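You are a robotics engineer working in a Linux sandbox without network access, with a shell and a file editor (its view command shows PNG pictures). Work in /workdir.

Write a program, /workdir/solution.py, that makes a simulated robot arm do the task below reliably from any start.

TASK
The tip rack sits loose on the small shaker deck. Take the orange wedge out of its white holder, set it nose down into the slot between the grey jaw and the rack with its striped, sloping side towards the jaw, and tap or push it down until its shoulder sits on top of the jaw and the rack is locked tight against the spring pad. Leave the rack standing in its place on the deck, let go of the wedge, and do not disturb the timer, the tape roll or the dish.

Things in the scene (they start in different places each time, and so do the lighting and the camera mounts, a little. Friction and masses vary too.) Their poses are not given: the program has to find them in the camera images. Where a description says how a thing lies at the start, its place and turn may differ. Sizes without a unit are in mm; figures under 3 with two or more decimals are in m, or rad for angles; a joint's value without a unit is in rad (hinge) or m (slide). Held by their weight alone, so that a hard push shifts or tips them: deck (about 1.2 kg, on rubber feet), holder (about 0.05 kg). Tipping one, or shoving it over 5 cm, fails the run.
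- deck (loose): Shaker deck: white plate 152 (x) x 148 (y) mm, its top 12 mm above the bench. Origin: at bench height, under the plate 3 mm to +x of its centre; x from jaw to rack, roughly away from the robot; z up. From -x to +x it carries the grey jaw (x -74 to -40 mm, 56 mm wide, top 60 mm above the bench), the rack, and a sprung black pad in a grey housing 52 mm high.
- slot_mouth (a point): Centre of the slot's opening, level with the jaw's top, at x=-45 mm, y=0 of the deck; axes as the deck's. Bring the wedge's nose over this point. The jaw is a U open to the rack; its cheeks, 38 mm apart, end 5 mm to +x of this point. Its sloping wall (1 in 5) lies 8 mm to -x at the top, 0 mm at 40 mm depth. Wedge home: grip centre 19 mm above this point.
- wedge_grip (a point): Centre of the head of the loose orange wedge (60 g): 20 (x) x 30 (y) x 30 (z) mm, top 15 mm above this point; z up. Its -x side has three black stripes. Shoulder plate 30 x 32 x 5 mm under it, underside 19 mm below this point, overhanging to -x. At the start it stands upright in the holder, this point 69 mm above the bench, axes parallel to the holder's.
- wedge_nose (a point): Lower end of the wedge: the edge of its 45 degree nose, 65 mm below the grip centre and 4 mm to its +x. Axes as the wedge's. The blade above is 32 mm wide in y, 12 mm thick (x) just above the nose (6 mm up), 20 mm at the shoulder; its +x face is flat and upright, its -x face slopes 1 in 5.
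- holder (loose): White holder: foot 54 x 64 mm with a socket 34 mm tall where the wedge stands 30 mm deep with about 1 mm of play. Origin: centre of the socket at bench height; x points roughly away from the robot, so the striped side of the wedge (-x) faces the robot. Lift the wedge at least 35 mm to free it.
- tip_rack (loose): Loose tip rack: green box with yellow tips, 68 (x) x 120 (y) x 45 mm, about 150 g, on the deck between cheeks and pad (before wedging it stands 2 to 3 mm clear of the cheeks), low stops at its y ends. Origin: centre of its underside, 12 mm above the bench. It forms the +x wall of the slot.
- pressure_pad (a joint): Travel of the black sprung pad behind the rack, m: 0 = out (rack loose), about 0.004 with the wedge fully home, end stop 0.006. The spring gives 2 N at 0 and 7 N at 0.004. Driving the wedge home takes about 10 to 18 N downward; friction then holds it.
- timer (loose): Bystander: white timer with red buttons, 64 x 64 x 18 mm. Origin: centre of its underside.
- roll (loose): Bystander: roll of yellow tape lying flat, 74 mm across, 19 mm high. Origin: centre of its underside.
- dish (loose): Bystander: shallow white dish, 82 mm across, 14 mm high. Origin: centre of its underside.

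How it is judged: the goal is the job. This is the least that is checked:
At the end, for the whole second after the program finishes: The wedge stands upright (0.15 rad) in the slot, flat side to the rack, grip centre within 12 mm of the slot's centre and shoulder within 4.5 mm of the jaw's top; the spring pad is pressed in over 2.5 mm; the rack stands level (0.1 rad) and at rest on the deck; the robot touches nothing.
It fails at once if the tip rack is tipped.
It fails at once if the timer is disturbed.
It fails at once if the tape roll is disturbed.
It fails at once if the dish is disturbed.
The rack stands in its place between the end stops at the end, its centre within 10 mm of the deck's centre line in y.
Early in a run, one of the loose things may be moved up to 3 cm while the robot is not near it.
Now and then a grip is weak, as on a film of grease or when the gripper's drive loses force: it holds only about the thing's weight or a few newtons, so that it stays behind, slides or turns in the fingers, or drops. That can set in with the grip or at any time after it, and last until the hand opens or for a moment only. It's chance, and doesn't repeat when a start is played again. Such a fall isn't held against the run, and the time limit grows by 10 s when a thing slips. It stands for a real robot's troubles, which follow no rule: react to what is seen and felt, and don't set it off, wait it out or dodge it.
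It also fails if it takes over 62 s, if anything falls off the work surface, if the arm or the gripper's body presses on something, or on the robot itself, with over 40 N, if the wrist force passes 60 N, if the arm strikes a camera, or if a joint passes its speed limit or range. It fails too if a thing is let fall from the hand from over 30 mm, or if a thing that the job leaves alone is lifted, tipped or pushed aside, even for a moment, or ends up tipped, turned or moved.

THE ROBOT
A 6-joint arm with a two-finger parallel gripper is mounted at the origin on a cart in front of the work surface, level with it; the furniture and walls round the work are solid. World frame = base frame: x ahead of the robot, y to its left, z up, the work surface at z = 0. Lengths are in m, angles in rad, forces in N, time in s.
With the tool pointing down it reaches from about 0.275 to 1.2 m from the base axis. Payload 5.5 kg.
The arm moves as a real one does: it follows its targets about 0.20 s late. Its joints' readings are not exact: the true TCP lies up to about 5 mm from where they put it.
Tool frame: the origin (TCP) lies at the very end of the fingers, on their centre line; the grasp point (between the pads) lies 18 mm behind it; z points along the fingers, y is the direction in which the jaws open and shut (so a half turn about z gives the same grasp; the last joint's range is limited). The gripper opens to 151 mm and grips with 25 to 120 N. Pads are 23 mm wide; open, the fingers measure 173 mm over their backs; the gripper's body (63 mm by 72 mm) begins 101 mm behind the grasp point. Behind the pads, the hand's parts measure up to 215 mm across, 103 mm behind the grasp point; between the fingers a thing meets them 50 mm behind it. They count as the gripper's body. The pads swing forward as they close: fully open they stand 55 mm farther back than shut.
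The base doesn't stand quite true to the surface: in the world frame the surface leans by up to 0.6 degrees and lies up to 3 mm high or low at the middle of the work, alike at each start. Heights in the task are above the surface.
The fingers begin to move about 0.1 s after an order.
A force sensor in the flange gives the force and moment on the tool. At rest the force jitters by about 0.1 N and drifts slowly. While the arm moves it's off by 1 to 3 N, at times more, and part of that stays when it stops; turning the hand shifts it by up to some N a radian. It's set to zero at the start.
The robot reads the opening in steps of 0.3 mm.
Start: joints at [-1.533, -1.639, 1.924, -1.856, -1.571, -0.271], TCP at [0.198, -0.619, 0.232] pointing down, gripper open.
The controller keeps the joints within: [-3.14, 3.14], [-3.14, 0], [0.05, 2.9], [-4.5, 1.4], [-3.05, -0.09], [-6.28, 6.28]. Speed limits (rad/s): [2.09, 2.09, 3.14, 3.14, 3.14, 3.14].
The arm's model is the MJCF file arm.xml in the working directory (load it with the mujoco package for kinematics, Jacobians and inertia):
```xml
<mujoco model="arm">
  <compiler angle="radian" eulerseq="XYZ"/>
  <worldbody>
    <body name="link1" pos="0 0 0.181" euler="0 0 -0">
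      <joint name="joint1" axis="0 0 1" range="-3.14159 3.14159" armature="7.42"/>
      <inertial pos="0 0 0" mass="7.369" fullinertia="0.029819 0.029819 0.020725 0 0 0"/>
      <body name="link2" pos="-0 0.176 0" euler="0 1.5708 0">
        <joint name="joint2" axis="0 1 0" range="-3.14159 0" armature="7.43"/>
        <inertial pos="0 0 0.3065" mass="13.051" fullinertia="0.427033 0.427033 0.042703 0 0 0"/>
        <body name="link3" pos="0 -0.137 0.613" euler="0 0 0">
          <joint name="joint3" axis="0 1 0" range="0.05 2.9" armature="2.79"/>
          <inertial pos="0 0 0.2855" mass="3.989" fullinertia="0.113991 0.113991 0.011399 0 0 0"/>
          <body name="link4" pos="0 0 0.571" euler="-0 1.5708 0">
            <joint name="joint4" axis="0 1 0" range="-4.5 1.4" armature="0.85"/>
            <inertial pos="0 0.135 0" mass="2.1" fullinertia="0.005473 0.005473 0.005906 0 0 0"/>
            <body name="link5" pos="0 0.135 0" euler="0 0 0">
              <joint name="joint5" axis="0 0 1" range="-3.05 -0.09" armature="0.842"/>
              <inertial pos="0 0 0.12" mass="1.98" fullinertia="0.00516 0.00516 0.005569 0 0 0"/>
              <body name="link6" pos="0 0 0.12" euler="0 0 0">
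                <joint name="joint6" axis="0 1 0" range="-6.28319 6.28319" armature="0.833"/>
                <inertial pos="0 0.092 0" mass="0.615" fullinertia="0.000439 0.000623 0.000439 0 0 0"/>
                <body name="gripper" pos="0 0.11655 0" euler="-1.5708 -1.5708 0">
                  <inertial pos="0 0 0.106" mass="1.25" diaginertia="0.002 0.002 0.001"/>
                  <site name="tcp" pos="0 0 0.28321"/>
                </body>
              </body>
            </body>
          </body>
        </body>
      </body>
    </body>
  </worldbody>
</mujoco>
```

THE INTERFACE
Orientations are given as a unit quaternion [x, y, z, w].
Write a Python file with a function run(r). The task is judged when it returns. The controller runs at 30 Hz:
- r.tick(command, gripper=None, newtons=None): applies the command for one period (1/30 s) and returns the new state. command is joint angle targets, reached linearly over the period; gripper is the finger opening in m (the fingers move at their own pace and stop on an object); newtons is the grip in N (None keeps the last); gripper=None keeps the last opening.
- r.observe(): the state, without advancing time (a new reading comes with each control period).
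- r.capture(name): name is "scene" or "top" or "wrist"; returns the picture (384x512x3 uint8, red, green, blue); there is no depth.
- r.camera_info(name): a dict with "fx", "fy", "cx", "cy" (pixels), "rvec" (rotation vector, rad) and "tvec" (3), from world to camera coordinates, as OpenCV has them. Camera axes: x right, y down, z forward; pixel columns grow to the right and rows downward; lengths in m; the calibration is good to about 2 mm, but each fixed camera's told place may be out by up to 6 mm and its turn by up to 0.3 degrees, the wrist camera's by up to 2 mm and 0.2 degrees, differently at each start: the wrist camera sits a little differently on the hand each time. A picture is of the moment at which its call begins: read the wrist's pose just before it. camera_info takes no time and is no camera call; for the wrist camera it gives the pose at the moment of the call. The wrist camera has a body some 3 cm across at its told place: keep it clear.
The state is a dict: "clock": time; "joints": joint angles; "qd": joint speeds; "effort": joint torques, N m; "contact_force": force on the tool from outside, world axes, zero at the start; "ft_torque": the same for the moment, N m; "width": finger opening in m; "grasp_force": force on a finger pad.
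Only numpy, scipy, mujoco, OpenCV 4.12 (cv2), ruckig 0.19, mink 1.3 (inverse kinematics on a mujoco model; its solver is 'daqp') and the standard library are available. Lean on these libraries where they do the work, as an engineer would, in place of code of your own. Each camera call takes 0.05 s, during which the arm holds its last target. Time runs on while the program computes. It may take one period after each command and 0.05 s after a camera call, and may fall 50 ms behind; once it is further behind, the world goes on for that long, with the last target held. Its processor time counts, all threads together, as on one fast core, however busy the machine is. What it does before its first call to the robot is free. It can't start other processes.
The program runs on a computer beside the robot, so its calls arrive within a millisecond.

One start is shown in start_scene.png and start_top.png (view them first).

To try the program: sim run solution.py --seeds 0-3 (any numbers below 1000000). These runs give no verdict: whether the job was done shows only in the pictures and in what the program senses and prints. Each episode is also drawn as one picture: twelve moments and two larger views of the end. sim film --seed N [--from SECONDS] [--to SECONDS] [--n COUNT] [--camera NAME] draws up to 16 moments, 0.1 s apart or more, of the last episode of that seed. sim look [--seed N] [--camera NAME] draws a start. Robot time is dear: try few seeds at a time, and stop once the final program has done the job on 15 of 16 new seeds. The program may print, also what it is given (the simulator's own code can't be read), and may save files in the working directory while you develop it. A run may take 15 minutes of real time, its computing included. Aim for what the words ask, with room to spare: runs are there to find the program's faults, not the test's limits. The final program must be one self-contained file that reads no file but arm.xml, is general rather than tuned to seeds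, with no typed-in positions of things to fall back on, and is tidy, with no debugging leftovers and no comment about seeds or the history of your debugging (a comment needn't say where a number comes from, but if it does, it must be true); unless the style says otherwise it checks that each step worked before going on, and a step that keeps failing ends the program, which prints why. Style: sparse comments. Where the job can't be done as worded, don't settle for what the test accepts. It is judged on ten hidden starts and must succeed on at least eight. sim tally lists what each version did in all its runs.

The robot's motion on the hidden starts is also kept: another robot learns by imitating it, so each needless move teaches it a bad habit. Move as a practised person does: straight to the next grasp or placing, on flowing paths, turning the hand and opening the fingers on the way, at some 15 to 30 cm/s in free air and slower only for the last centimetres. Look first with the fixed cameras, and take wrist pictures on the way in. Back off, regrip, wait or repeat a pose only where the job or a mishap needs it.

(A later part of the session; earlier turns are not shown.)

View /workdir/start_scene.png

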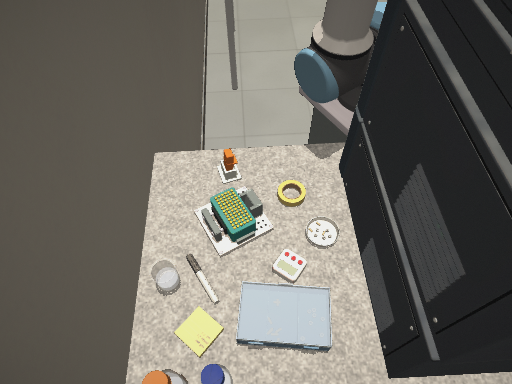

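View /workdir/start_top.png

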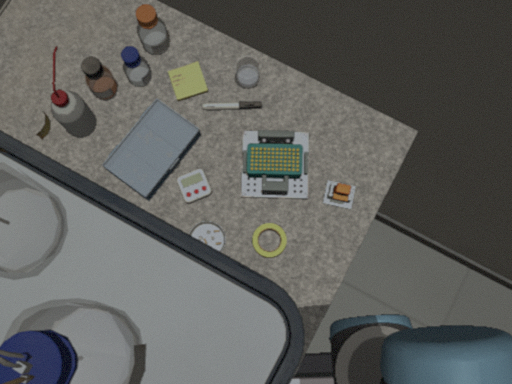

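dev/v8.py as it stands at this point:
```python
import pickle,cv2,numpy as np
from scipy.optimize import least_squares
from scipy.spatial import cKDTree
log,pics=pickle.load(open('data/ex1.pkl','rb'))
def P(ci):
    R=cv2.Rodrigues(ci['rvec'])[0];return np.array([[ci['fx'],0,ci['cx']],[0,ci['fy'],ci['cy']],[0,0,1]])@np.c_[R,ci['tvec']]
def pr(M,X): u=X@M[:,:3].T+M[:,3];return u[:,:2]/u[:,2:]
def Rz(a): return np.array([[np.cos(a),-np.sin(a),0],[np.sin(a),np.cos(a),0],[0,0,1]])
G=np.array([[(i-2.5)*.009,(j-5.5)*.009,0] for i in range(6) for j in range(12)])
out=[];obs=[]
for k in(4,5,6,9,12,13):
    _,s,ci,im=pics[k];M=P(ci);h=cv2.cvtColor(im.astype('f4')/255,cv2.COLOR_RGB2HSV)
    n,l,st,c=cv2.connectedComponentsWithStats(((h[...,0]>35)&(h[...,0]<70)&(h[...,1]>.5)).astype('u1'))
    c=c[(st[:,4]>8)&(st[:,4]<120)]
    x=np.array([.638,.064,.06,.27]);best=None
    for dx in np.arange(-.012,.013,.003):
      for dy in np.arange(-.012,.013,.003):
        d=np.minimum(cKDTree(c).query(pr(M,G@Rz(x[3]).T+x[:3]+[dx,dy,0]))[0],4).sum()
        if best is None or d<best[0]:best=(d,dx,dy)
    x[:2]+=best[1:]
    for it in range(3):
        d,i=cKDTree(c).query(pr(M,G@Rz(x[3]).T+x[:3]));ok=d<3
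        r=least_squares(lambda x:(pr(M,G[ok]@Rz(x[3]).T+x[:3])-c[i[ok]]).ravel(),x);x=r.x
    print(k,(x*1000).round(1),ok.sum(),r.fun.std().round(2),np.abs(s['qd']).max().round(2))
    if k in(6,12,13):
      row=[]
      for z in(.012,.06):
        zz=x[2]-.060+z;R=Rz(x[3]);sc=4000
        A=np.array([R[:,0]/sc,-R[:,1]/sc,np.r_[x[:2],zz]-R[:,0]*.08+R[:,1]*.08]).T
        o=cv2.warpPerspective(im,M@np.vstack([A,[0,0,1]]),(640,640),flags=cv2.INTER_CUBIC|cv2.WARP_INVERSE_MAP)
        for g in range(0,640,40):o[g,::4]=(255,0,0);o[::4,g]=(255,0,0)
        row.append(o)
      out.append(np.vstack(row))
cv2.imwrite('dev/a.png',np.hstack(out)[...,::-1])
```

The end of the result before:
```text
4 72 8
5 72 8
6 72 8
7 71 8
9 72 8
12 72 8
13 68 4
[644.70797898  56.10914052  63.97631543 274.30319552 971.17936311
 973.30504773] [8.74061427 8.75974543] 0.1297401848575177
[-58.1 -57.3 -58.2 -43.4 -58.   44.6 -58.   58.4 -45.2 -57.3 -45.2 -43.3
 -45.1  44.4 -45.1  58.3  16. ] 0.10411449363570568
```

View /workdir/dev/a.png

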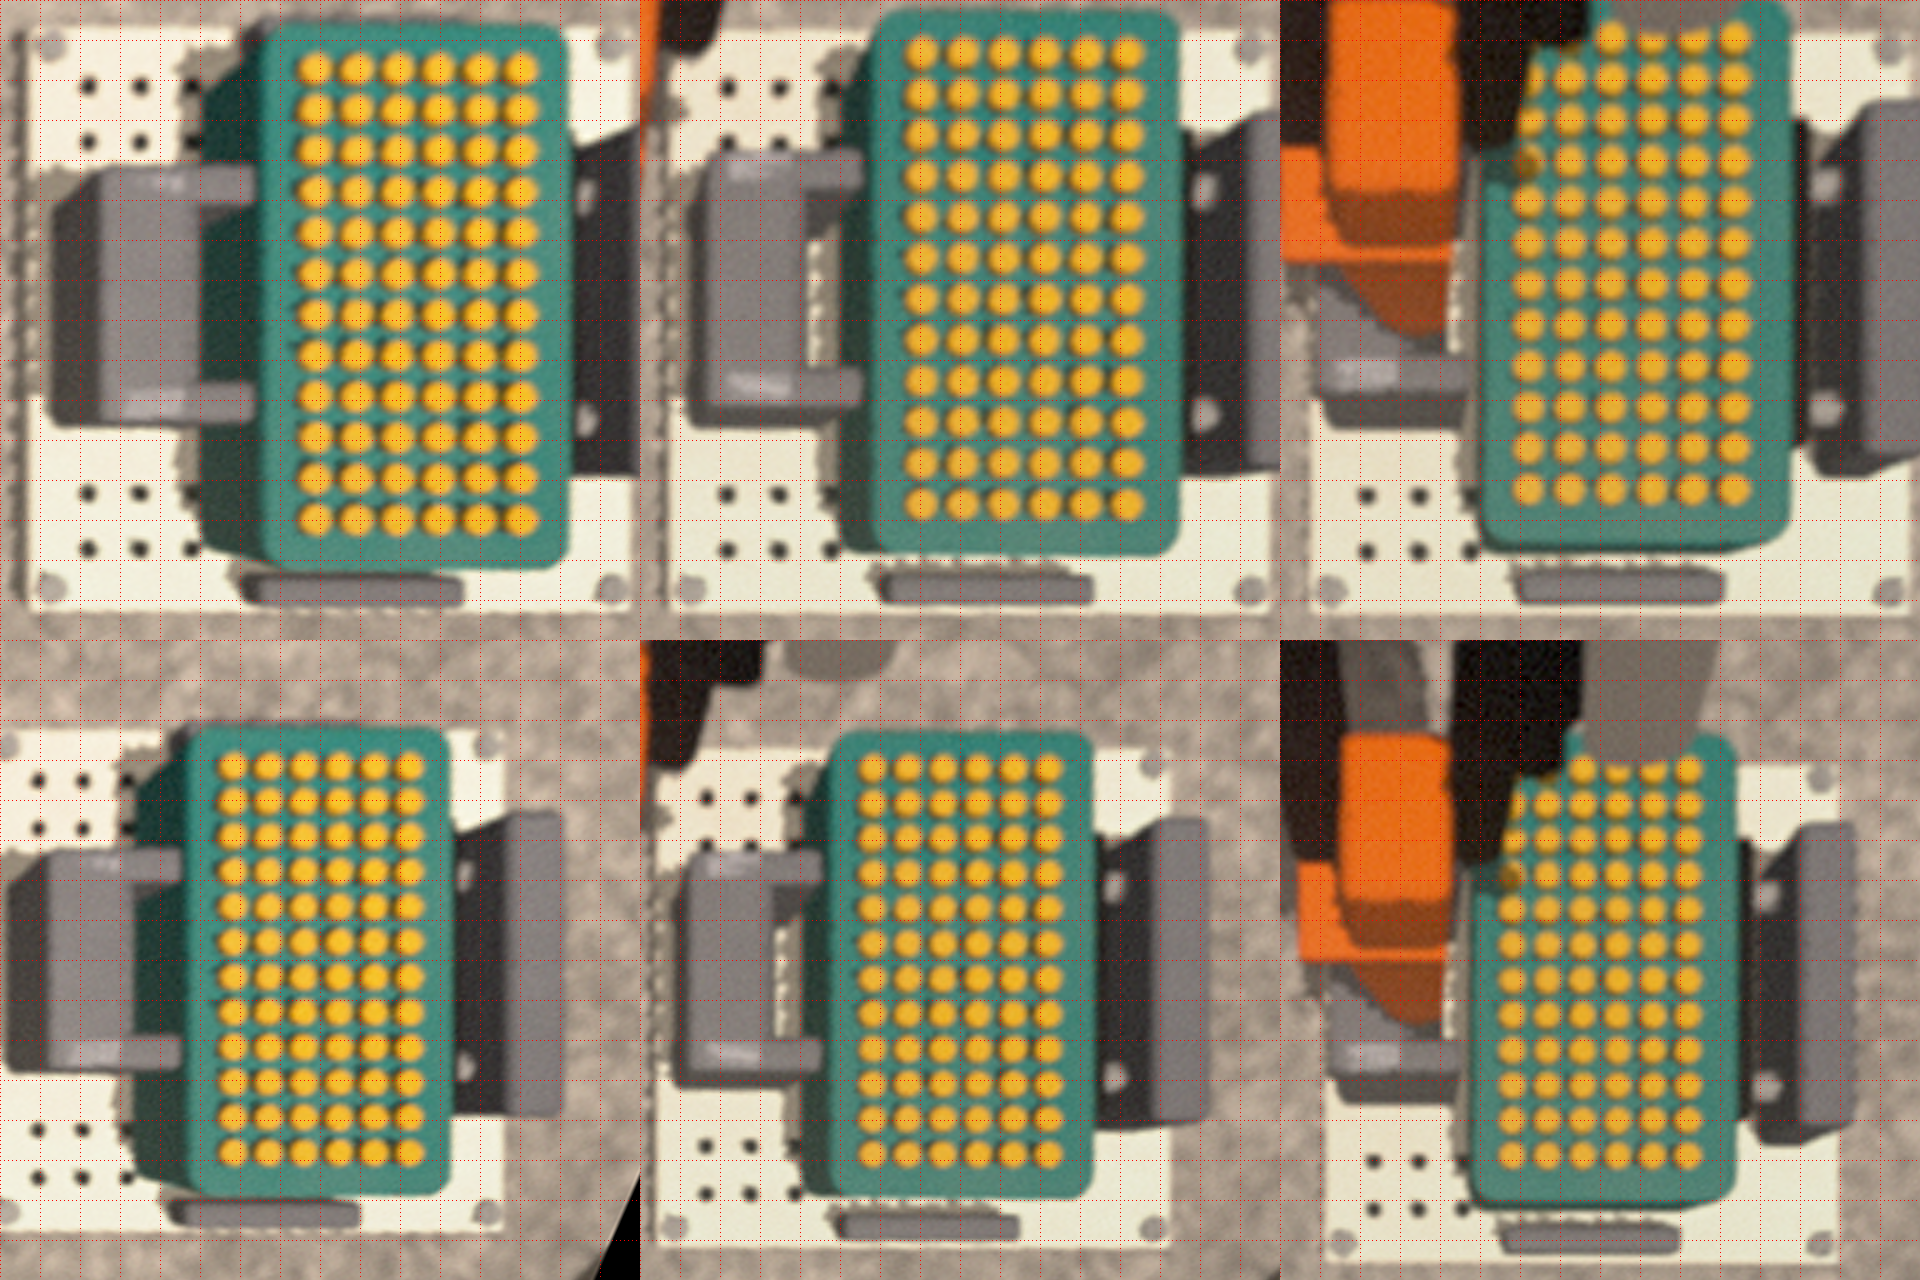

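```bash
cd /workdir; cat > solution.py <<'E'
"""Take the wedge out of its holder and drive it home between the jaw and the tip rack."""
import cv2
import mink
import mujoco
import numpy as np
from ruckig import InputParameter, Ruckig, Trajectory
from scipy.interpolate import BSpline
from scipy.optimize import least_squares
from scipy.spatial import cKDTree
from scipy.spatial.transform import Rotation

cv2.setNumThreads(1)
DT, SHUTTER = 1 / 30, 0.05
UP = np.array([0, 0, 1.0, 0, 0, 0])

# The room, in aisle axes: n towards the wall, s along it. A tall cabinet faces the wall.
AISLE = Rotation.from_euler("z", np.pi / 6).as_matrix()
WALL_N = 0.667
CABINET_N, CABINET_S, CABINET_ROUND = 0.155, 0.272, 0.04
# The elbow clears the cabinet only while the hand passes low and near the wall: n, s, z.
PASSAGE = [(0.580, -0.24, 0.09), (0.590, -0.08, 0.06), (0.578, 0.10, 0.09)]
PASSAGE_HEADING = -2.05

# Deck frame.
SLOT = np.array([-0.045, 0, 0.060])
HOLES = np.array([(x, y, 0.012) for x in (-0.064, -0.051) for y in (-0.058, -0.044, 0.044, 0.058)])
PITCH, TIP_Z = 0.00877, 0.060
CELLS = np.array([(i - 2.5, j - 5.5) for i in range(6) for j in range(12)])
TIPS_LOOSE, TIPS_LOCKED = -0.0057, -0.0012

# Wedge, from its grip centre.
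NOSE, SHOULDER, SHOULDER_TOP = 0.065, 0.019, 0.014
GRIP_IN_HOLDER, HOLDER_RIM = 0.069, 0.034

OPEN, GRIP_N, SEAT_N = 0.044, 60, 26
FINGER_GAP = 0.005
CARRY_GAP = 0.012


class Failed(Exception):
    pass


class Slipped(Exception):
    pass


def frame(p, rot=(0, 0, 0)):
    T = np.eye(4)
    T[:3, :3], T[:3, 3] = cv2.Rodrigues(np.array(rot, float))[0], p
    return T


def apply(T, points):
    return points @ T[:3, :3].T + T[:3, 3]


def yaw_of(T):
    return np.arctan2(T[1, 0], T[0, 0])


FLIP = frame((0, 0, 0), (np.pi, 0, 0))


def to_frame(pose):
    """A pose is x, y, z, heading, lean, roll of the hand, zero angles pointing down."""
    return frame(pose[:3], Rotation.from_euler("ZYX", pose[3:]).as_rotvec()) @ FLIP


def to_pose(T):
    return np.r_[T[:3, 3], Rotation.from_matrix((T @ FLIP)[:3, :3]).as_euler("ZYX")]


# ---------------------------------------------------------------- vision

class View:
    def __init__(self, image, info, hand=None, width=0.0):
        self.image, self.hand, self.width = image, hand, width
        R = cv2.Rodrigues(np.array(info["rvec"], float))[0]
        K = np.array([[info["fx"], 0, info["cx"]], [0, info["fy"], info["cy"]], [0, 0, 1]])
        self.P = K @ np.c_[R, info["tvec"]]
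        self.eye, self.focal = -R.T @ info["tvec"], info["fx"]
        sample = image[::6, ::6].reshape(-1, 3).astype(np.float32)
        grey = sample[(sample.min(1) > 0.6 * sample.max(1)) & (sample.min(1) > 60)]
        white = np.median(grey, 0) if len(grey) > 50 else np.ones(3)
        self.rgb = cv2.transform(image.astype(np.float32), np.diag(white.mean() / white / 255))
        self.hue, self.sat, self.val = cv2.split(cv2.cvtColor(self.rgb, cv2.COLOR_RGB2HSV))

    def project(self, points):
        h = points @ self.P[:, :3].T + self.P[:, 3]
        return h[..., :2] / h[..., 2:]

    def on_plane(self, pixels, z):
        rays = np.c_[pixels, np.ones(len(pixels))] @ np.linalg.inv(self.P[:, :3]).T
        return self.eye + rays * (z - self.eye[2]) / rays[:, 2:]

    def scale(self, point):
        return self.focal / (self.P[2, :3] @ point + self.P[2, 3])

    def clear(self, pixels):
        """Which pixels are inside the picture and not on the hand."""
        u, v = pixels.T
        ok = (u > 2) & (v > 2) & (u < self.image.shape[1] - 3) & (v < self.image.shape[0] - 3)
        if self.hand is None:
            return ok
        half = self.width / 2
        tip, pad, link, palm = self.project(apply(self.hand, np.array(
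            [[0.012, 0, 0], [0, half - 0.003, 0], [0.03, half + 0.05, -0.09], [0.03, 0, -0.08]])))
        off = abs(u - tip[0])
        between = (off < abs(pad[0] - tip[0])) & (v < palm[1])
        return ok & ((v < tip[1] - 5) | between | (off > abs(link[0] - tip[0])))

    def green(self):
        return (self.hue > 135) & (self.hue < 200) & (self.sat > 0.27) & (self.val > 0.12)

    def orange_blobs(self, near, reach):
        """Outlines of the orange patches that could be the wedge, nearest first."""
        scale, centre = self.scale(near), self.project(near)
        low = np.clip(centre - (reach + 0.07) * scale, 0, None).astype(int)
        high = np.clip(centre + (reach + 0.07) * scale, 0, None).astype(int)
        box = np.s_[low[1]:high[1], low[0]:high[0]]
        hue, sat, val = self.hue[box], self.sat[box], self.val[box]
        if min(hue.shape) < 8:
            return []
        vivid = (sat > 0.45) & (val > 0.16)
        core = cv2.erode((vivid & (hue > 6) & (hue < 40)).astype(np.uint8), np.ones((3, 3))) > 0
        if core.sum() < 15:
            return []
        mask = (vivid & (hue > 3) & (hue < np.percentile(hue[core], 25) + 11)).astype(np.uint8)
        mask = cv2.morphologyEx(mask, cv2.MORPH_OPEN, np.ones((3, 3)))
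        mask = cv2.resize(mask * 255, None, fx=2, fy=2) > 127
        contours = cv2.findContours(mask.astype(np.uint8), cv2.RETR_EXTERNAL, cv2.CHAIN_APPROX_NONE)[0]
        blobs = [c[:, 0] / 2 - 0.25 + low for c in contours
                 if 3e-4 < cv2.contourArea(c) / (2 * scale) ** 2 < 4e-3]
        return sorted(blobs, key=lambda b: np.linalg.norm(b.mean(0) - centre))


def peaks(response, threshold, size):
    """Local maxima, to a fraction of a pixel."""
    top = (response == cv2.dilate(response, np.ones((size, size)))) & (response > threshold)
    v, u = np.array(np.nonzero(top[1:-1, 1:-1])) + 1

    def shift(a, b):
        return 0.5 * (a - b) / np.minimum(a + b - 2 * response[v, u], -1e-9)
    return np.c_[u + shift(response[v, u - 1], response[v, u + 1]),
                 v + shift(response[v - 1, u], response[v + 1, u])]


def rack_outline(view):
    mask = cv2.morphologyEx(view.green().astype(np.uint8), cv2.MORPH_OPEN, np.ones((2, 2)))
    contours = cv2.findContours(mask, cv2.RETR_EXTERNAL, cv2.CHAIN_APPROX_SIMPLE)[0]
    return max((cv2.convexHull(c) for c in contours), key=cv2.contourArea, default=None)


class Deck:
    """Deck pose and the rack's place on it, from the grid of tips and the holes in the plate."""

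    def __init__(self, view):
        outline = rack_outline(view)
        if outline is None:
            raise Failed("no tip rack in the top picture")
        flat = view.on_plane(outline[:, 0], 0.05)[:, :2].astype(np.float32)
        centre, size, angle = cv2.minAreaRect(flat * 1000)
        if not 100 < max(size) < 150:
            raise Failed("the green patch in the top picture is not the size of the tip rack")
        yaw = (np.radians(angle) + (np.pi if size[0] > size[1] else np.pi / 2)) % np.pi - np.pi / 2
        # x, y, z, yaw of the deck, then x, y, yaw of the tips on the deck
        self.x = np.array([centre[0] / 1000, centre[1] / 1000, 0, yaw, TIPS_LOOSE, 0, 0])
        self.sightings = []

    @property
    def frame(self):
        return frame(self.x[:3], (0, 0, self.x[3]))

    @property
    def slot(self):
        return self.frame @ frame(SLOT)

    @staticmethod
    def model(x):
        deck = frame(x[:3], (0, 0, x[3]))
        rack = deck @ frame((x[4], x[5], TIP_Z), (0, 0, x[6]))
        return np.vstack([apply(rack, np.c_[CELLS * PITCH, np.zeros(len(CELLS))]), apply(deck, HOLES)])

    def find_tips(self, view):
        """Numbers and pixels of the tips in sight, and the deck pose they suggest."""
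        outline = rack_outline(view)
        if outline is None or cv2.contourArea(outline) < 2500:
            return None
        z = self.x[2] + TIP_Z
        u, v, w, h = cv2.boundingRect(outline)
        patch = view.rgb[v:v + h, u:u + w]
        yellow = cv2.GaussianBlur(patch[..., 0] - patch[..., 2], (0, 0), 2.0)
        pixels = peaks(yellow, 0.08, 5) + (u, v)
        col, row = np.round(pixels).astype(int).T
        pixels = pixels[view.clear(pixels) & (view.hue[row, col] > 28) & (view.sat[row, col] > 0.4)]
        if len(pixels) < 24:
            return None
        flat = view.on_plane(pixels, z)[:, :2] @ [1, 1j]
        spacing, other = cKDTree(np.c_[flat.real, flat.imag]).query(np.c_[flat.real, flat.imag], 4)
        steps = (flat[other] - flat[:, None])[abs(spacing - PITCH) < 0.15 * PITCH]
        if len(steps) < 40:
            return None
        prior = np.exp(1j * self.x[3])
        step = abs(steps).mean() * prior * np.exp(0.25j * np.angle(np.sum((steps / prior) ** 4)))
        grid = (flat - flat.mean()) / step
        phase = np.angle([np.exp(2j * np.pi * g).sum() for g in (grid.real, grid.imag)]) / (2 * np.pi) + 0.5
        # A grid laid a row off puts that row on the green rim.
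        shifts = np.mgrid[-3:3, -6:6].reshape(2, -1).T + phase
        centres = flat.mean() + step * (shifts @ [1, 1j])
        trial = centres[:, None] + step * (CELLS @ [1, 1j])
        seen = view.project(np.stack([trial.real, trial.imag, np.full(trial.shape, z)], -1)).reshape(-1, 2)
        miss, match = cKDTree(pixels).query(seen, distance_upper_bound=3)
        hit = np.isfinite(miss)
        score = (hit * 1.0 - (~hit & view.clear(seen))).reshape(trial.shape).sum(1)
        best, second = np.argsort(-score)[:2]
        if score[best] < 20 or score[best] - score[second] < 3:
            return None
        hit, match = hit.reshape(trial.shape)[best], match.reshape(trial.shape)[best]
        x = self.x.copy()
        x[3] = np.angle(step) - x[6]
        origin = centres[best] - np.exp(1j * x[3]) * (x[4] + 1j * x[5])
        x[:2] = origin.real, origin.imag
        return np.nonzero(hit)[0], pixels[match[hit]], x

    def find_holes(self, view, x):
        expected = view.project(self.model(x)[len(CELLS):])
        grey = cv2.cvtColor(view.image, cv2.COLOR_RGB2GRAY)
        around = cv2.morphologyEx(grey, cv2.MORPH_CLOSE, np.ones((7, 7))).astype(np.float32)
        dark = cv2.GaussianBlur((around - grey) / (around + 25), (0, 0), 1.0)
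        pixels = peaks(dark, 0.25, 5)
        numbers = np.nonzero(view.clear(expected))[0]
        if not len(pixels) or not len(numbers):
            return numbers[:0], pixels[:0]
        miss, match = cKDTree(pixels).query(expected[numbers])
        offset = pixels[match] - expected[numbers]
        agree = (np.linalg.norm(offset[:, None] - offset, axis=2) < 1.5) & (miss < 6)
        keep = agree[agree.sum(1).argmax()]
        keep &= keep.sum() >= 3
        return numbers[keep] + len(CELLS), pixels[match[keep]]

    def update(self, view):
        """Take in a wrist picture; true if it showed both the rack and the plate."""
        found = self.find_tips(view)
        if found is None:
            return False
        tips, tip_pixels, x = found
        holes, hole_pixels = self.find_holes(view, x)
        if not len(holes):
            return False
        if np.linalg.norm(x[:2] - self.x[:2]) > 0.003:
            self.sightings = []
        self.sightings = self.sightings[-3:] + [(view, np.r_[tips, holes], np.vstack([tip_pixels, hole_pixels]))]

        def residual(x):
            points = self.model(x)
            errors = [(v.project(points[i]) - pixels).ravel() for v, i, pixels in self.sightings]
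            return np.concatenate(errors + [[x[6] / 0.05]])
        self.x = least_squares(residual, x, loss="soft_l1", f_scale=0.3, x_scale="jac", max_nfev=6).x
        return True


def wedge_parts(depth):
    """Corners of the head, the shoulder and the top `depth` of the blade."""
    def prism(profile, half):
        return np.array([(x, y, z) for x, z in profile for y in (-half, half)]) / 1000
    depth = np.clip(depth * 1000, 20, 65)
    taper = min(depth, 59)
    blade = [(10, -19), (-10, -19), (10, -taper), (-10 + (taper - 19) / 5, -taper)]
    if depth > 59:
        blade += [(69 - depth, -depth), (depth - 61, -depth)]
    return [prism([(-10, 14.5), (10, 14.5), (-10, -14), (10, -14)], 15),
            prism([(-20, -14), (10, -14), (-20, -19), (10, -19)], 16), prism(blade, 16)]


def outside(view, T, parts, pixels):
    """Signed distance of pixels from the wedge's silhouette."""
    distance = np.full(len(pixels), np.inf)
    for part in parts:
        corners = view.project(apply(T, part))
        corners = corners[cv2.convexHull(corners.astype(np.float32), returnPoints=False)[:, 0]]
        edges = corners - np.concatenate([corners[-1:], corners[:-1]])
        normals = edges[:, ::-1] * (1, -1) / (np.hypot(*edges.T)[:, None] + 1e-9)
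        distance = np.minimum(distance, (pixels @ normals.T - (corners * normals).sum(1)).max(1))
    return distance


def fit_wedge(view, blob, T, sigma, depth=NOSE):
    """Fit the wedge to an outline; `sigma` is the doubt in T along and about the wedge's axes."""
    pixels = blob[view.clear(blob)]
    if len(pixels) < 0.3 * len(blob):
        return T, np.inf
    pixels = pixels[::max(1, len(pixels) // 70)]
    parts, sigma = wedge_parts(depth), np.array(sigma, float)
    basis = np.diag(sigma)[sigma > 0]

    def moved(u):
        return T @ frame(*(u @ basis).reshape(2, 3))

    def residual(u):
        error = outside(view, moved(u), parts, pixels) + 0.25
        return np.r_[error / (1 + (error / 1.5) ** 2) ** 0.25, 2 * u]
    fit = least_squares(residual, np.zeros(len(basis)), method="lm", ftol=2e-3, max_nfev=70)
    return moved(fit.x), np.abs(fit.fun[:len(pixels)]).mean()


def centred(view, blob, T, depth):
    """T shifted level so that its silhouette covers the blob."""
    corners = view.project(apply(T, np.vstack(wedge_parts(depth))))
    middles = np.array([(p.min(0) + p.max(0)) / 2 for p in (blob, corners)])
    return frame(np.subtract(*view.on_plane(middles, T[2, 3]))) @ T


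def find_standing(view, guess, reach, depth, turns=(0,)):
    """The upright wedge within `reach` of the guess, or None."""
    for blob in view.orange_blobs(guess[:3, 3], reach)[:2]:
        if view.clear(blob).mean() < 0.9:
            continue
        starts = [centred(view, blob, guess @ frame((0, 0, 0), (0, 0, a)), depth) for a in turns]
        T, error = min((fit_wedge(view, blob, s, (0.02, 0.02, 0, 0, 0, 0.6), depth) for s in starts),
                       key=lambda fit: fit[1])
        if error < 0.8 and np.linalg.norm((T - guess)[:3, 3]) < reach:
            return T
    return None


# ---------------------------------------------------------------- motion

class Move:
    """A displacement along a spline, timed by ruckig."""

    def __init__(self, points, start, speed, duration):
        degree = min(2, len(points) - 1)
        knots = np.r_[[0] * degree, np.linspace(0, 1, len(points) - degree + 1), [1] * degree]
        self.spline = BSpline(knots, points - points[0], degree)
        self.u = np.linspace(0, 1, 120)
        steps = np.diff(self.spline(self.u), axis=0) * (1, 1, 1, 0.12, 0.25, 0.25)
        self.length = np.r_[0, np.cumsum(np.linalg.norm(steps, axis=1) + 1e-8)]
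        plan = InputParameter(1)
        plan.target_position = [self.length[-1]]
        plan.max_velocity, plan.max_acceleration, plan.max_jerk = [speed], [0.6], [4.0]
        if duration:
            plan.minimum_duration = duration
            plan.max_jerk = [min(4.0, 33 * self.length[-1] / duration ** 3)]
        self.timing = Trajectory(1)
        Ruckig(1).calculate(plan, self.timing)
        self.start, self.end = start, start + self.timing.duration

    def at(self, t):
        s = self.timing.at_time(float(np.clip(t - self.start, 0, self.timing.duration)))[0][0]
        return self.spline(np.interp(s, self.length, self.u))


class Arm:
    """The hand's target is `base` plus the moves under way, so overlapping moves blend."""

    def __init__(self, robot, model):
        self.robot = robot
        self.solver, self.scratch = mink.Configuration(model), mink.Configuration(model)
        self.task = mink.FrameTask("tcp", "site", 1.0, 1.0)
        self.state = robot.observe()
        self.solver.update(self.state["joints"])
        self.base, self.moves = to_pose(self.hand), []
        self.time, self.clock, self.width = 0.0, self.state["clock"], None

    @property
    def hand(self):
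        self.scratch.update(self.state["joints"])
        return self.scratch.get_transform_frame_to_world("tcp", "site").as_matrix()

    @property
    def goal(self):
        return self.target(np.inf)

    @property
    def time_left(self):
        return max([m.end - self.time for m in self.moves] + [0])

    def target(self, t):
        return self.base + sum(m.at(t) for m in self.moves)

    def solve(self, configuration, pose, rounds):
        self.task.set_target(mink.SE3.from_matrix(to_frame(pose)))
        for _ in range(rounds):
            step = mink.solve_ik(configuration, [self.task], 1.0, "daqp", damping=1e-6)
            configuration.integrate_inplace(step * min(1, 0.6 / (abs(step).max() + 1e-9)), 1.0)
        return configuration.q

    def glide(self, *points, speed=0.28, duration=None):
        self.moves.append(Move(np.array([self.goal, *points]), self.time, speed, duration))

    def steer(self, pose):
        """Bend the moves under way so that they end at the pose."""
        self.glide(pose, duration=float(np.clip(self.time_left - 0.2, 0.25, 0.7)))

    def halt(self):
        self.base, self.moves = to_pose(self.hand), []

    def tick(self, lead=0.0):
        now = self.robot.observe()["clock"]
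        self.time += min(now - self.clock, DT + SHUTTER)
        self.clock = now
        self.base = self.base + sum(m.at(np.inf) for m in self.moves if m.end <= self.time)
        self.moves = [m for m in self.moves if m.end > self.time]
        joints = self.solve(self.solver, self.target(self.time + DT + lead), 2)
        self.state = self.robot.tick(joints, self.width, GRIP_N)

    def wait(self, seconds):
        for _ in range(round(seconds / DT)):
            self.tick()

    def finish(self, early=0.0):
        while self.time_left > early:
            self.tick()

    def look(self, camera="wrist"):
        if self.moves:
            # The target is held during a picture, so lead it by half of that time.
            self.tick(SHUTTER / 2)
        self.state = self.robot.observe()
        info = self.robot.camera_info(camera)
        hand = self.hand if camera == "wrist" else None
        return View(self.robot.capture(camera), info, hand, self.state["width"])

    def room(self, pose):
        """Least distance of the wrist, the hand and its camera from the wall and the cabinet."""
        self.scratch.update(self.solver.q)
        self.solve(self.scratch, pose, 7)
        wrist = self.scratch.data.xpos[4:8]
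        hand = apply(to_frame(pose), np.array([[0, 0, -0.12], [0.098, 0, -0.223]]))
        n, s, _ = (np.vstack([wrist, hand]) @ AISLE.T).T
        corner = np.hypot(np.maximum(n - CABINET_N + CABINET_ROUND, 0),
                          np.maximum(CABINET_S + CABINET_ROUND - s, 0)) - CABINET_ROUND
        return (np.minimum(corner, WALL_N - n) - (0.06, 0.06, 0.055, 0.05, 0.06, 0.02)).min()


# ---------------------------------------------------------------- the job

def grasp_pose(wedge, lean):
    """Pads on the head's broad faces, fingertips just above the shoulder, camera on the right."""
    below = SHOULDER_TOP - FINGER_GAP - 0.012 * abs(np.sin(lean))
    tip = apply(wedge, np.array([0, 0.012 * np.tan(lean), -below]))
    return np.r_[tip, yaw_of(wedge) - np.pi / 2, lean, 0]


def in_slot(height):
    """Wedge pose in the slot frame, `height` above home, running just clear of the sloping wall."""
    return frame((0.0025 - 0.17 * height, 0, SHOULDER + height))


class Job:
    ENTRY = NOSE - SHOULDER

    def __init__(self, arm):
        self.arm = arm
        top = arm.look("top")
        self.deck = Deck(top)
        self.wedge = find_standing(top, frame((*self.deck.x[:2], GRIP_IN_HOLDER)), 0.4,
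                                   GRIP_IN_HOLDER - HOLDER_RIM, (-0.5, 0, 0.5))
        if self.wedge is None:
            raise Failed("no upright wedge in the top picture")
        self.held = None

    def grasp(self):
        """The grasp, leaning only as far as is needed to keep the wrist off the cabinet."""
        for lean in np.arange(0, 0.36, 0.05):
            pose = grasp_pose(self.wedge, lean)
            if self.arm.room(pose) > 0.015:
                break
        return pose

    def sight_wedge(self, reach):
        view = self.arm.look()
        self.deck.update(view)
        guess = frame((*self.wedge[:2, 3], self.deck.x[2] + GRIP_IN_HOLDER), (0, 0, yaw_of(self.wedge)))
        found = find_standing(view, guess, reach, GRIP_IN_HOLDER - HOLDER_RIM)
        if found is not None:
            self.wedge = found
        return found is not None

    def reach(self):
        """From the start, through the passage, to above the wedge."""
        arm, above = self.arm, 0.06
        passage = [np.r_[np.array(p) @ AISLE, PASSAGE_HEADING, 0, 0] for p in PASSAGE]
        pose = self.grasp()
        arm.width = OPEN
        arm.glide(*passage, pose + (above + 0.045) * UP, pose + above * UP)
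        arm.finish(early=1.0)
        seen = False
        while arm.time_left > 0.4 or not seen:
            if self.sight_wedge(0.06):
                seen = True
                arm.steer(self.grasp() + above * UP)
            elif not arm.moves:
                raise Failed("the wrist camera does not find the wedge")
            arm.wait(0.1)

    def take(self):
        """Come down over the head and close on it."""
        arm = self.arm
        arm.glide(self.grasp(), speed=0.12)
        while arm.time_left > 0.3:
            arm.wait(0.1)
            if self.sight_wedge(0.02):
                arm.steer(self.grasp())
        arm.finish()
        self.close()

    def close(self):
        arm = self.arm
        arm.width = 0.0
        for _ in range(30):
            before = arm.state["width"]
            arm.tick()
            if before < 0.024 and before - arm.state["width"] < 0.0005:
                break
        self.held = np.linalg.inv(arm.hand) @ self.wedge
        self.feel()

    def feel(self):
        if not 0.015 < self.arm.state["width"] < 0.024:
            raise Slipped("the fingers are not on the wedge")

    def sight_held(self, rim, doubt):
        """Measure how the wedge sits in the fingers; `rim` is the height below which it is hidden."""
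        view = self.arm.look()
        self.feel()
        guess = view.hand @ self.held
        for blob in view.orange_blobs(guess[:3, 3], 0.01)[:1]:
            T, error = fit_wedge(view, blob, guess, doubt, guess[2, 3] - rim)
            print(f"  held t={self.arm.clock:.2f} err {error:.2f}", (np.linalg.inv(view.hand) @ T)[:3, 3].round(4) * 1000, round(T[2, 1], 3), self.arm.state["grasp_force"])
            if error < 1.0:
                self.held = np.linalg.inv(view.hand) @ T
                return view
        raise Slipped("the wedge is not where the fingers took it")

    def over_slot(self, height):
        return to_pose(self.deck.slot @ in_slot(height) @ np.linalg.inv(self.held))

    def carry(self):
        arm = self.arm
        rim = self.deck.x[2] + HOLDER_RIM
        start, hover = arm.goal, self.over_slot(self.ENTRY + CARRY_GAP)
        arm.glide(start + (hover[2] + 0.004 - start[2]) * UP, speed=0.2)
        self.sight_held(rim, (0.002, 0.003, 0, 0, 0, 0))
        taken = self.held
        moving = False
        while arm.time_left > 0.15 or not moving:
            arm.wait(2 * DT)
            view = self.sight_held(rim, (0.002, 0.0003, 0.01, 0.1, 0, 0))
            self.deck.update(view)
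            if moving:
                arm.steer(self.over_slot(self.ENTRY + CARRY_GAP))
            elif abs(self.held[2, 3] - taken[2, 3]) > 0.004:
                raise Slipped("the wedge stays behind in the holder")
            elif arm.target(arm.time)[2] - start[2] > 0.04:
                arm.glide(self.over_slot(self.ENTRY + CARRY_GAP))
                moving = True

    def drive(self, height):
        """Lower the wedge from `height` above home until the shoulder is felt on the jaw."""
        arm, axes = self.arm, self.deck.frame[:3, :3]
        down = np.r_[axes @ (in_slot(0) - in_slot(1))[:3, 3], 0, 0, 0]
        home = self.over_slot(0)[2]
        zero, speed, pressed = arm.state["contact_force"], 0.0, 0
        while pressed < 3:
            force = axes.T @ (arm.state["contact_force"] - zero)
            actual = arm.hand[2, 3] - home
            print(f"  t={arm.clock:.2f} cmd {height*1000:.1f} act {actual*1000:.1f}", force.round(1), arm.state["width"])
            self.feel()
            if actual > self.ENTRY + 0.004:
                zero = 0.7 * zero + 0.3 * arm.state["contact_force"]
            if actual > 0.008 and force[2] > (10 if actual > self.ENTRY - 0.012 else SEAT_N):
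                arm.halt()
                return False
            if actual < -FINGER_GAP - 0.006:
                raise Slipped("the fingers slide down the wedge")
            creep = 0.00025 * (SEAT_N + 6 - force[2])
            speed = min(speed + 0.3 * DT, 0.045, max(creep, 4 * (height - 0.0015)))
            height -= speed * DT
            # The rack's spring pushes back along x; any other side force is given way to.
            side = force[:2] - np.clip(force[:2], (-10, -3), (2, 3))
            arm.base = arm.base + DT * (speed * down + np.r_[axes[:, :2] @ side * 0.0003, 0, 0, 0])
            arm.tick()
            pressed = pressed + 1 if force[2] > SEAT_N else 0
        return True

    def release(self):
        arm = self.arm
        arm.halt()
        arm.width = OPEN
        arm.wait(0.23)
        arm.glide(arm.goal + 0.06 * UP, speed=0.2)
        arm.finish()

    def locked(self):
        view = self.arm.look()
        self.deck.sightings = []
        seen = self.deck.update(view)
        wedge = find_standing(view, self.deck.slot @ in_slot(0), 0.012, SHOULDER)
        print("deck", seen, self.deck.x.round(4), None if wedge is None else (np.linalg.inv(self.deck.slot) @ wedge)[:3, 3].round(4))
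        return seen and wedge is not None and self.deck.x[4] > TIPS_LOCKED - 0.0007

    def do(self):
        self.reach()
        self.take()
        print("deck", self.deck.x.round(4), "wedge", self.wedge[:3, 3].round(4), yaw_of(self.wedge))
        self.carry()
        print("deck", self.deck.x.round(4))
        print("drive", self.drive(self.ENTRY + CARRY_GAP))
        self.release()
        print(self.locked())


def run(r):
    arm = Arm(r, mujoco.MjModel.from_xml_path("arm.xml"))
    try:
        Job(arm).do()
    except (Failed, Slipped) as reason:
        print("Stopped:", reason)
E
cat > dev/t1.py <<'E'
import sys;sys.path.insert(0,'.')
from solution import *
import pickle,glob,time
np.set_printoptions(suppress=True,precision=4,linewidth=160)
def draw(v,T,depth,blob=None,k=4,w=55):
    c=v.project(T[:3,3]).astype(int)-w;im=cv2.warpAffine(v.image,np.array([[k,0,-c[0]*k],[0,k,-c[1]*k]],float),(2*w*k,2*w*k),flags=cv2.INTER_CUBIC)
    for p in wedge_parts(depth): cv2.polylines(im,[cv2.convexHull(((v.project(apply(T,p))-c)*k).round().astype('i4'))],True,(0,0,255))
    for b in v.orange_blobs(T[:3,3],.02)[:1]:
        for q,ok in zip(((b-c)*k).round().astype(int),v.clear(b)): cv2.circle(im,tuple(q),0,(0,255,0) if ok else (255,0,255))
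    return im
if __name__=='__main__':
  for f in sorted(glob.glob('data/g_*')):
    d=pickle.load(open(f,'rb'));t=time.time();v=View(d['top'],d['top_i']);D=Deck(v)
    W=find_standing(v,frame((*D.x[:2],.069)),.4,.035,(-.5,0,.5));print(D.x[:4],None if W is None else (W[:3,3],round(yaw_of(W),2)),round(time.time()-t,3))
  log,pics=pickle.load(open('data/ex1.pkl','rb'));cfg=mink.Configuration(mujoco.MjModel.from_xml_path('arm.xml'))
  v=View(pics[0][3],pics[0][2]);D=Deck(v);W=find_standing(v,frame((*D.x[:2],.069)),.4,.035,(-.5,0,.5));L=[];held=None
  for k,(n,s,ci,im) in enumerate(pics):
    if n!='wrist':continue
    cfg.update(s['joints']);H=cfg.get_transform_frame_to_world('tcp','site').as_matrix()
    t=time.time();v=View(im,ci,H,s['width']);t1=time.time();ok=D.update(v);t2=time.time()
    print(k,ok,D.x*1000,len(D.sightings) and (D.sightings[-1][1]>71).sum(),round(t1-t,3),round(t2-t1,3))
    if k<8:
        W[2,3]=D.x[2]+.069;F=find_standing(v,W,.06,.035)
        if F is not None: W=F;print('   W',W[:3,3],yaw_of(W),time.time()-t2);L.append(draw(v,W,.035))
    else:
        if held is None: held=np.linalg.inv(H)@W;sg=(.002,.003,0,0,0,0)
        else: sg=(.002,.0003,.01,.1,0,0)
        g=H@held;T,e=fit_wedge(v,v.orange_blobs(g[:3,3],.01)[0],g,sg,g[2,3]-D.x[2]-.034);held=np.linalg.inv(H)@T;print('   H',held[:3,3],T[2,1],e,time.time()-t2);L.append(draw(v,T,g[2,3]-D.x[2]-.034))
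  while len(L)%4:L.append(L[0]*0)
  cv2.imwrite('dev/a.png',np.vstack([np.hstack(L[i:i+4]) for i in range(0,len(L),4)])[...,::-1])
E
python dev/t1.py
```

View /workdir/dev/a.png

```text
[0.6359 0.0633 0.     0.2628] (array([0.4995, 0.0756, 0.069 ]), np.float64(0.14)) 0.075
[ 0.6455  0.026   0.     -0.3029] (array([0.4476, 0.0447, 0.069 ]), np.float64(-0.49)) 0.075
[ 0.6401  0.0726  0.     -0.2661] (array([0.5152, 0.1104, 0.069 ]), np.float64(-0.29)) 0.059
[0.6385 0.0641 0.     0.0492] (array([0.5043, 0.0943, 0.069 ]), np.float64(-0.06)) 0.056
[ 0.6202  0.2109  0.     -0.1394] (array([0.9453, 0.4431, 0.069 ]), np.float64(-0.46)) 0.028
[ 0.5725  0.1975  0.     -0.2636] None 0.084
[ 0.6186  0.0005  0.     -0.0821] None 0.005
[ 0.583   0.0679  0.     -0.1514] (array([0.4377, 0.1253, 0.069 ]), np.float64(-0.28)) 0.049
[0.6456 0.084  0.     0.1768] None 0.048
[0.6012 0.1724 0.     0.1699] None 0.046
[ 0.6291  0.1063  0.     -0.2262] None 0.087
[ 0.5848  0.1833  0.     -0.2883] (array([0.3769, 0.1665, 0.069 ]), np.float64(0.22)) 0.056
2 False [636.0235  62.9768   0.     262.843   -5.7      0.       0.    ] 0 0.004 0.0
3 False [636.0235  62.9768   0.     262.843   -5.7      0.       0.    ] 0 0.003 0.001
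4 True [650.3429  58.2735   2.9892 272.9438  -5.7431  -0.4112   1.0165] 6 0.003 0.02
   W [0.5069 0.0654 0.072 ] 0.1628404671396508 0.00836801528930664
5 True [650.3793  58.2989   3.2607 272.4467  -5.791   -0.3957   1.2947] 8 0.003 0.013
   W [0.5072 0.0656 0.0723] 0.18703762924547035 0.013812541961669922
6 True [650.3774  58.3144   3.4321 272.6756  -5.8223  -0.412    1.3217] 8 0.008 0.014
   W [0.5073 0.0657 0.0724] 0.19416585517525142 0.006641864776611328
7 True [650.3612  58.3079   3.6632 272.8156  -5.8788  -0.4823   1.683 ] 6 0.013 0.016
8 True [650.4227  58.3581   3.5427 272.9436  -5.855   -0.5052   2.2328] 6 0.012 0.016
   H [ 0.0125 -0.0003 -0.0144] -8.2076999220098175e-22 1.0602909084152583 0.009546756744384766
9 True [650.4526  58.3697   3.4913 272.914   -5.8454  -0.5007   2.3323] 8 0.004 0.014
   H [ 0.0123  0.0005 -0.0169] 0.007077492721023731 0.6396291772324405 0.010300636291503906
12 True [650.3817  58.259    3.6974 272.5345  -5.9088  -0.5075   2.4302] 6 0.004 0.018
   H [ 0.0121  0.0004 -0.0167] -0.0034268203239199635 0.5703873185095586 0.011025667190551758
13 True [650.3288  58.0903   3.8214 271.9838  -5.9447  -0.4611   2.2772] 4 0.004 0.018
   H [ 0.012   0.0004 -0.0163] -0.009511004670953517 0.5918242689830123 0.006906986236572266
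```

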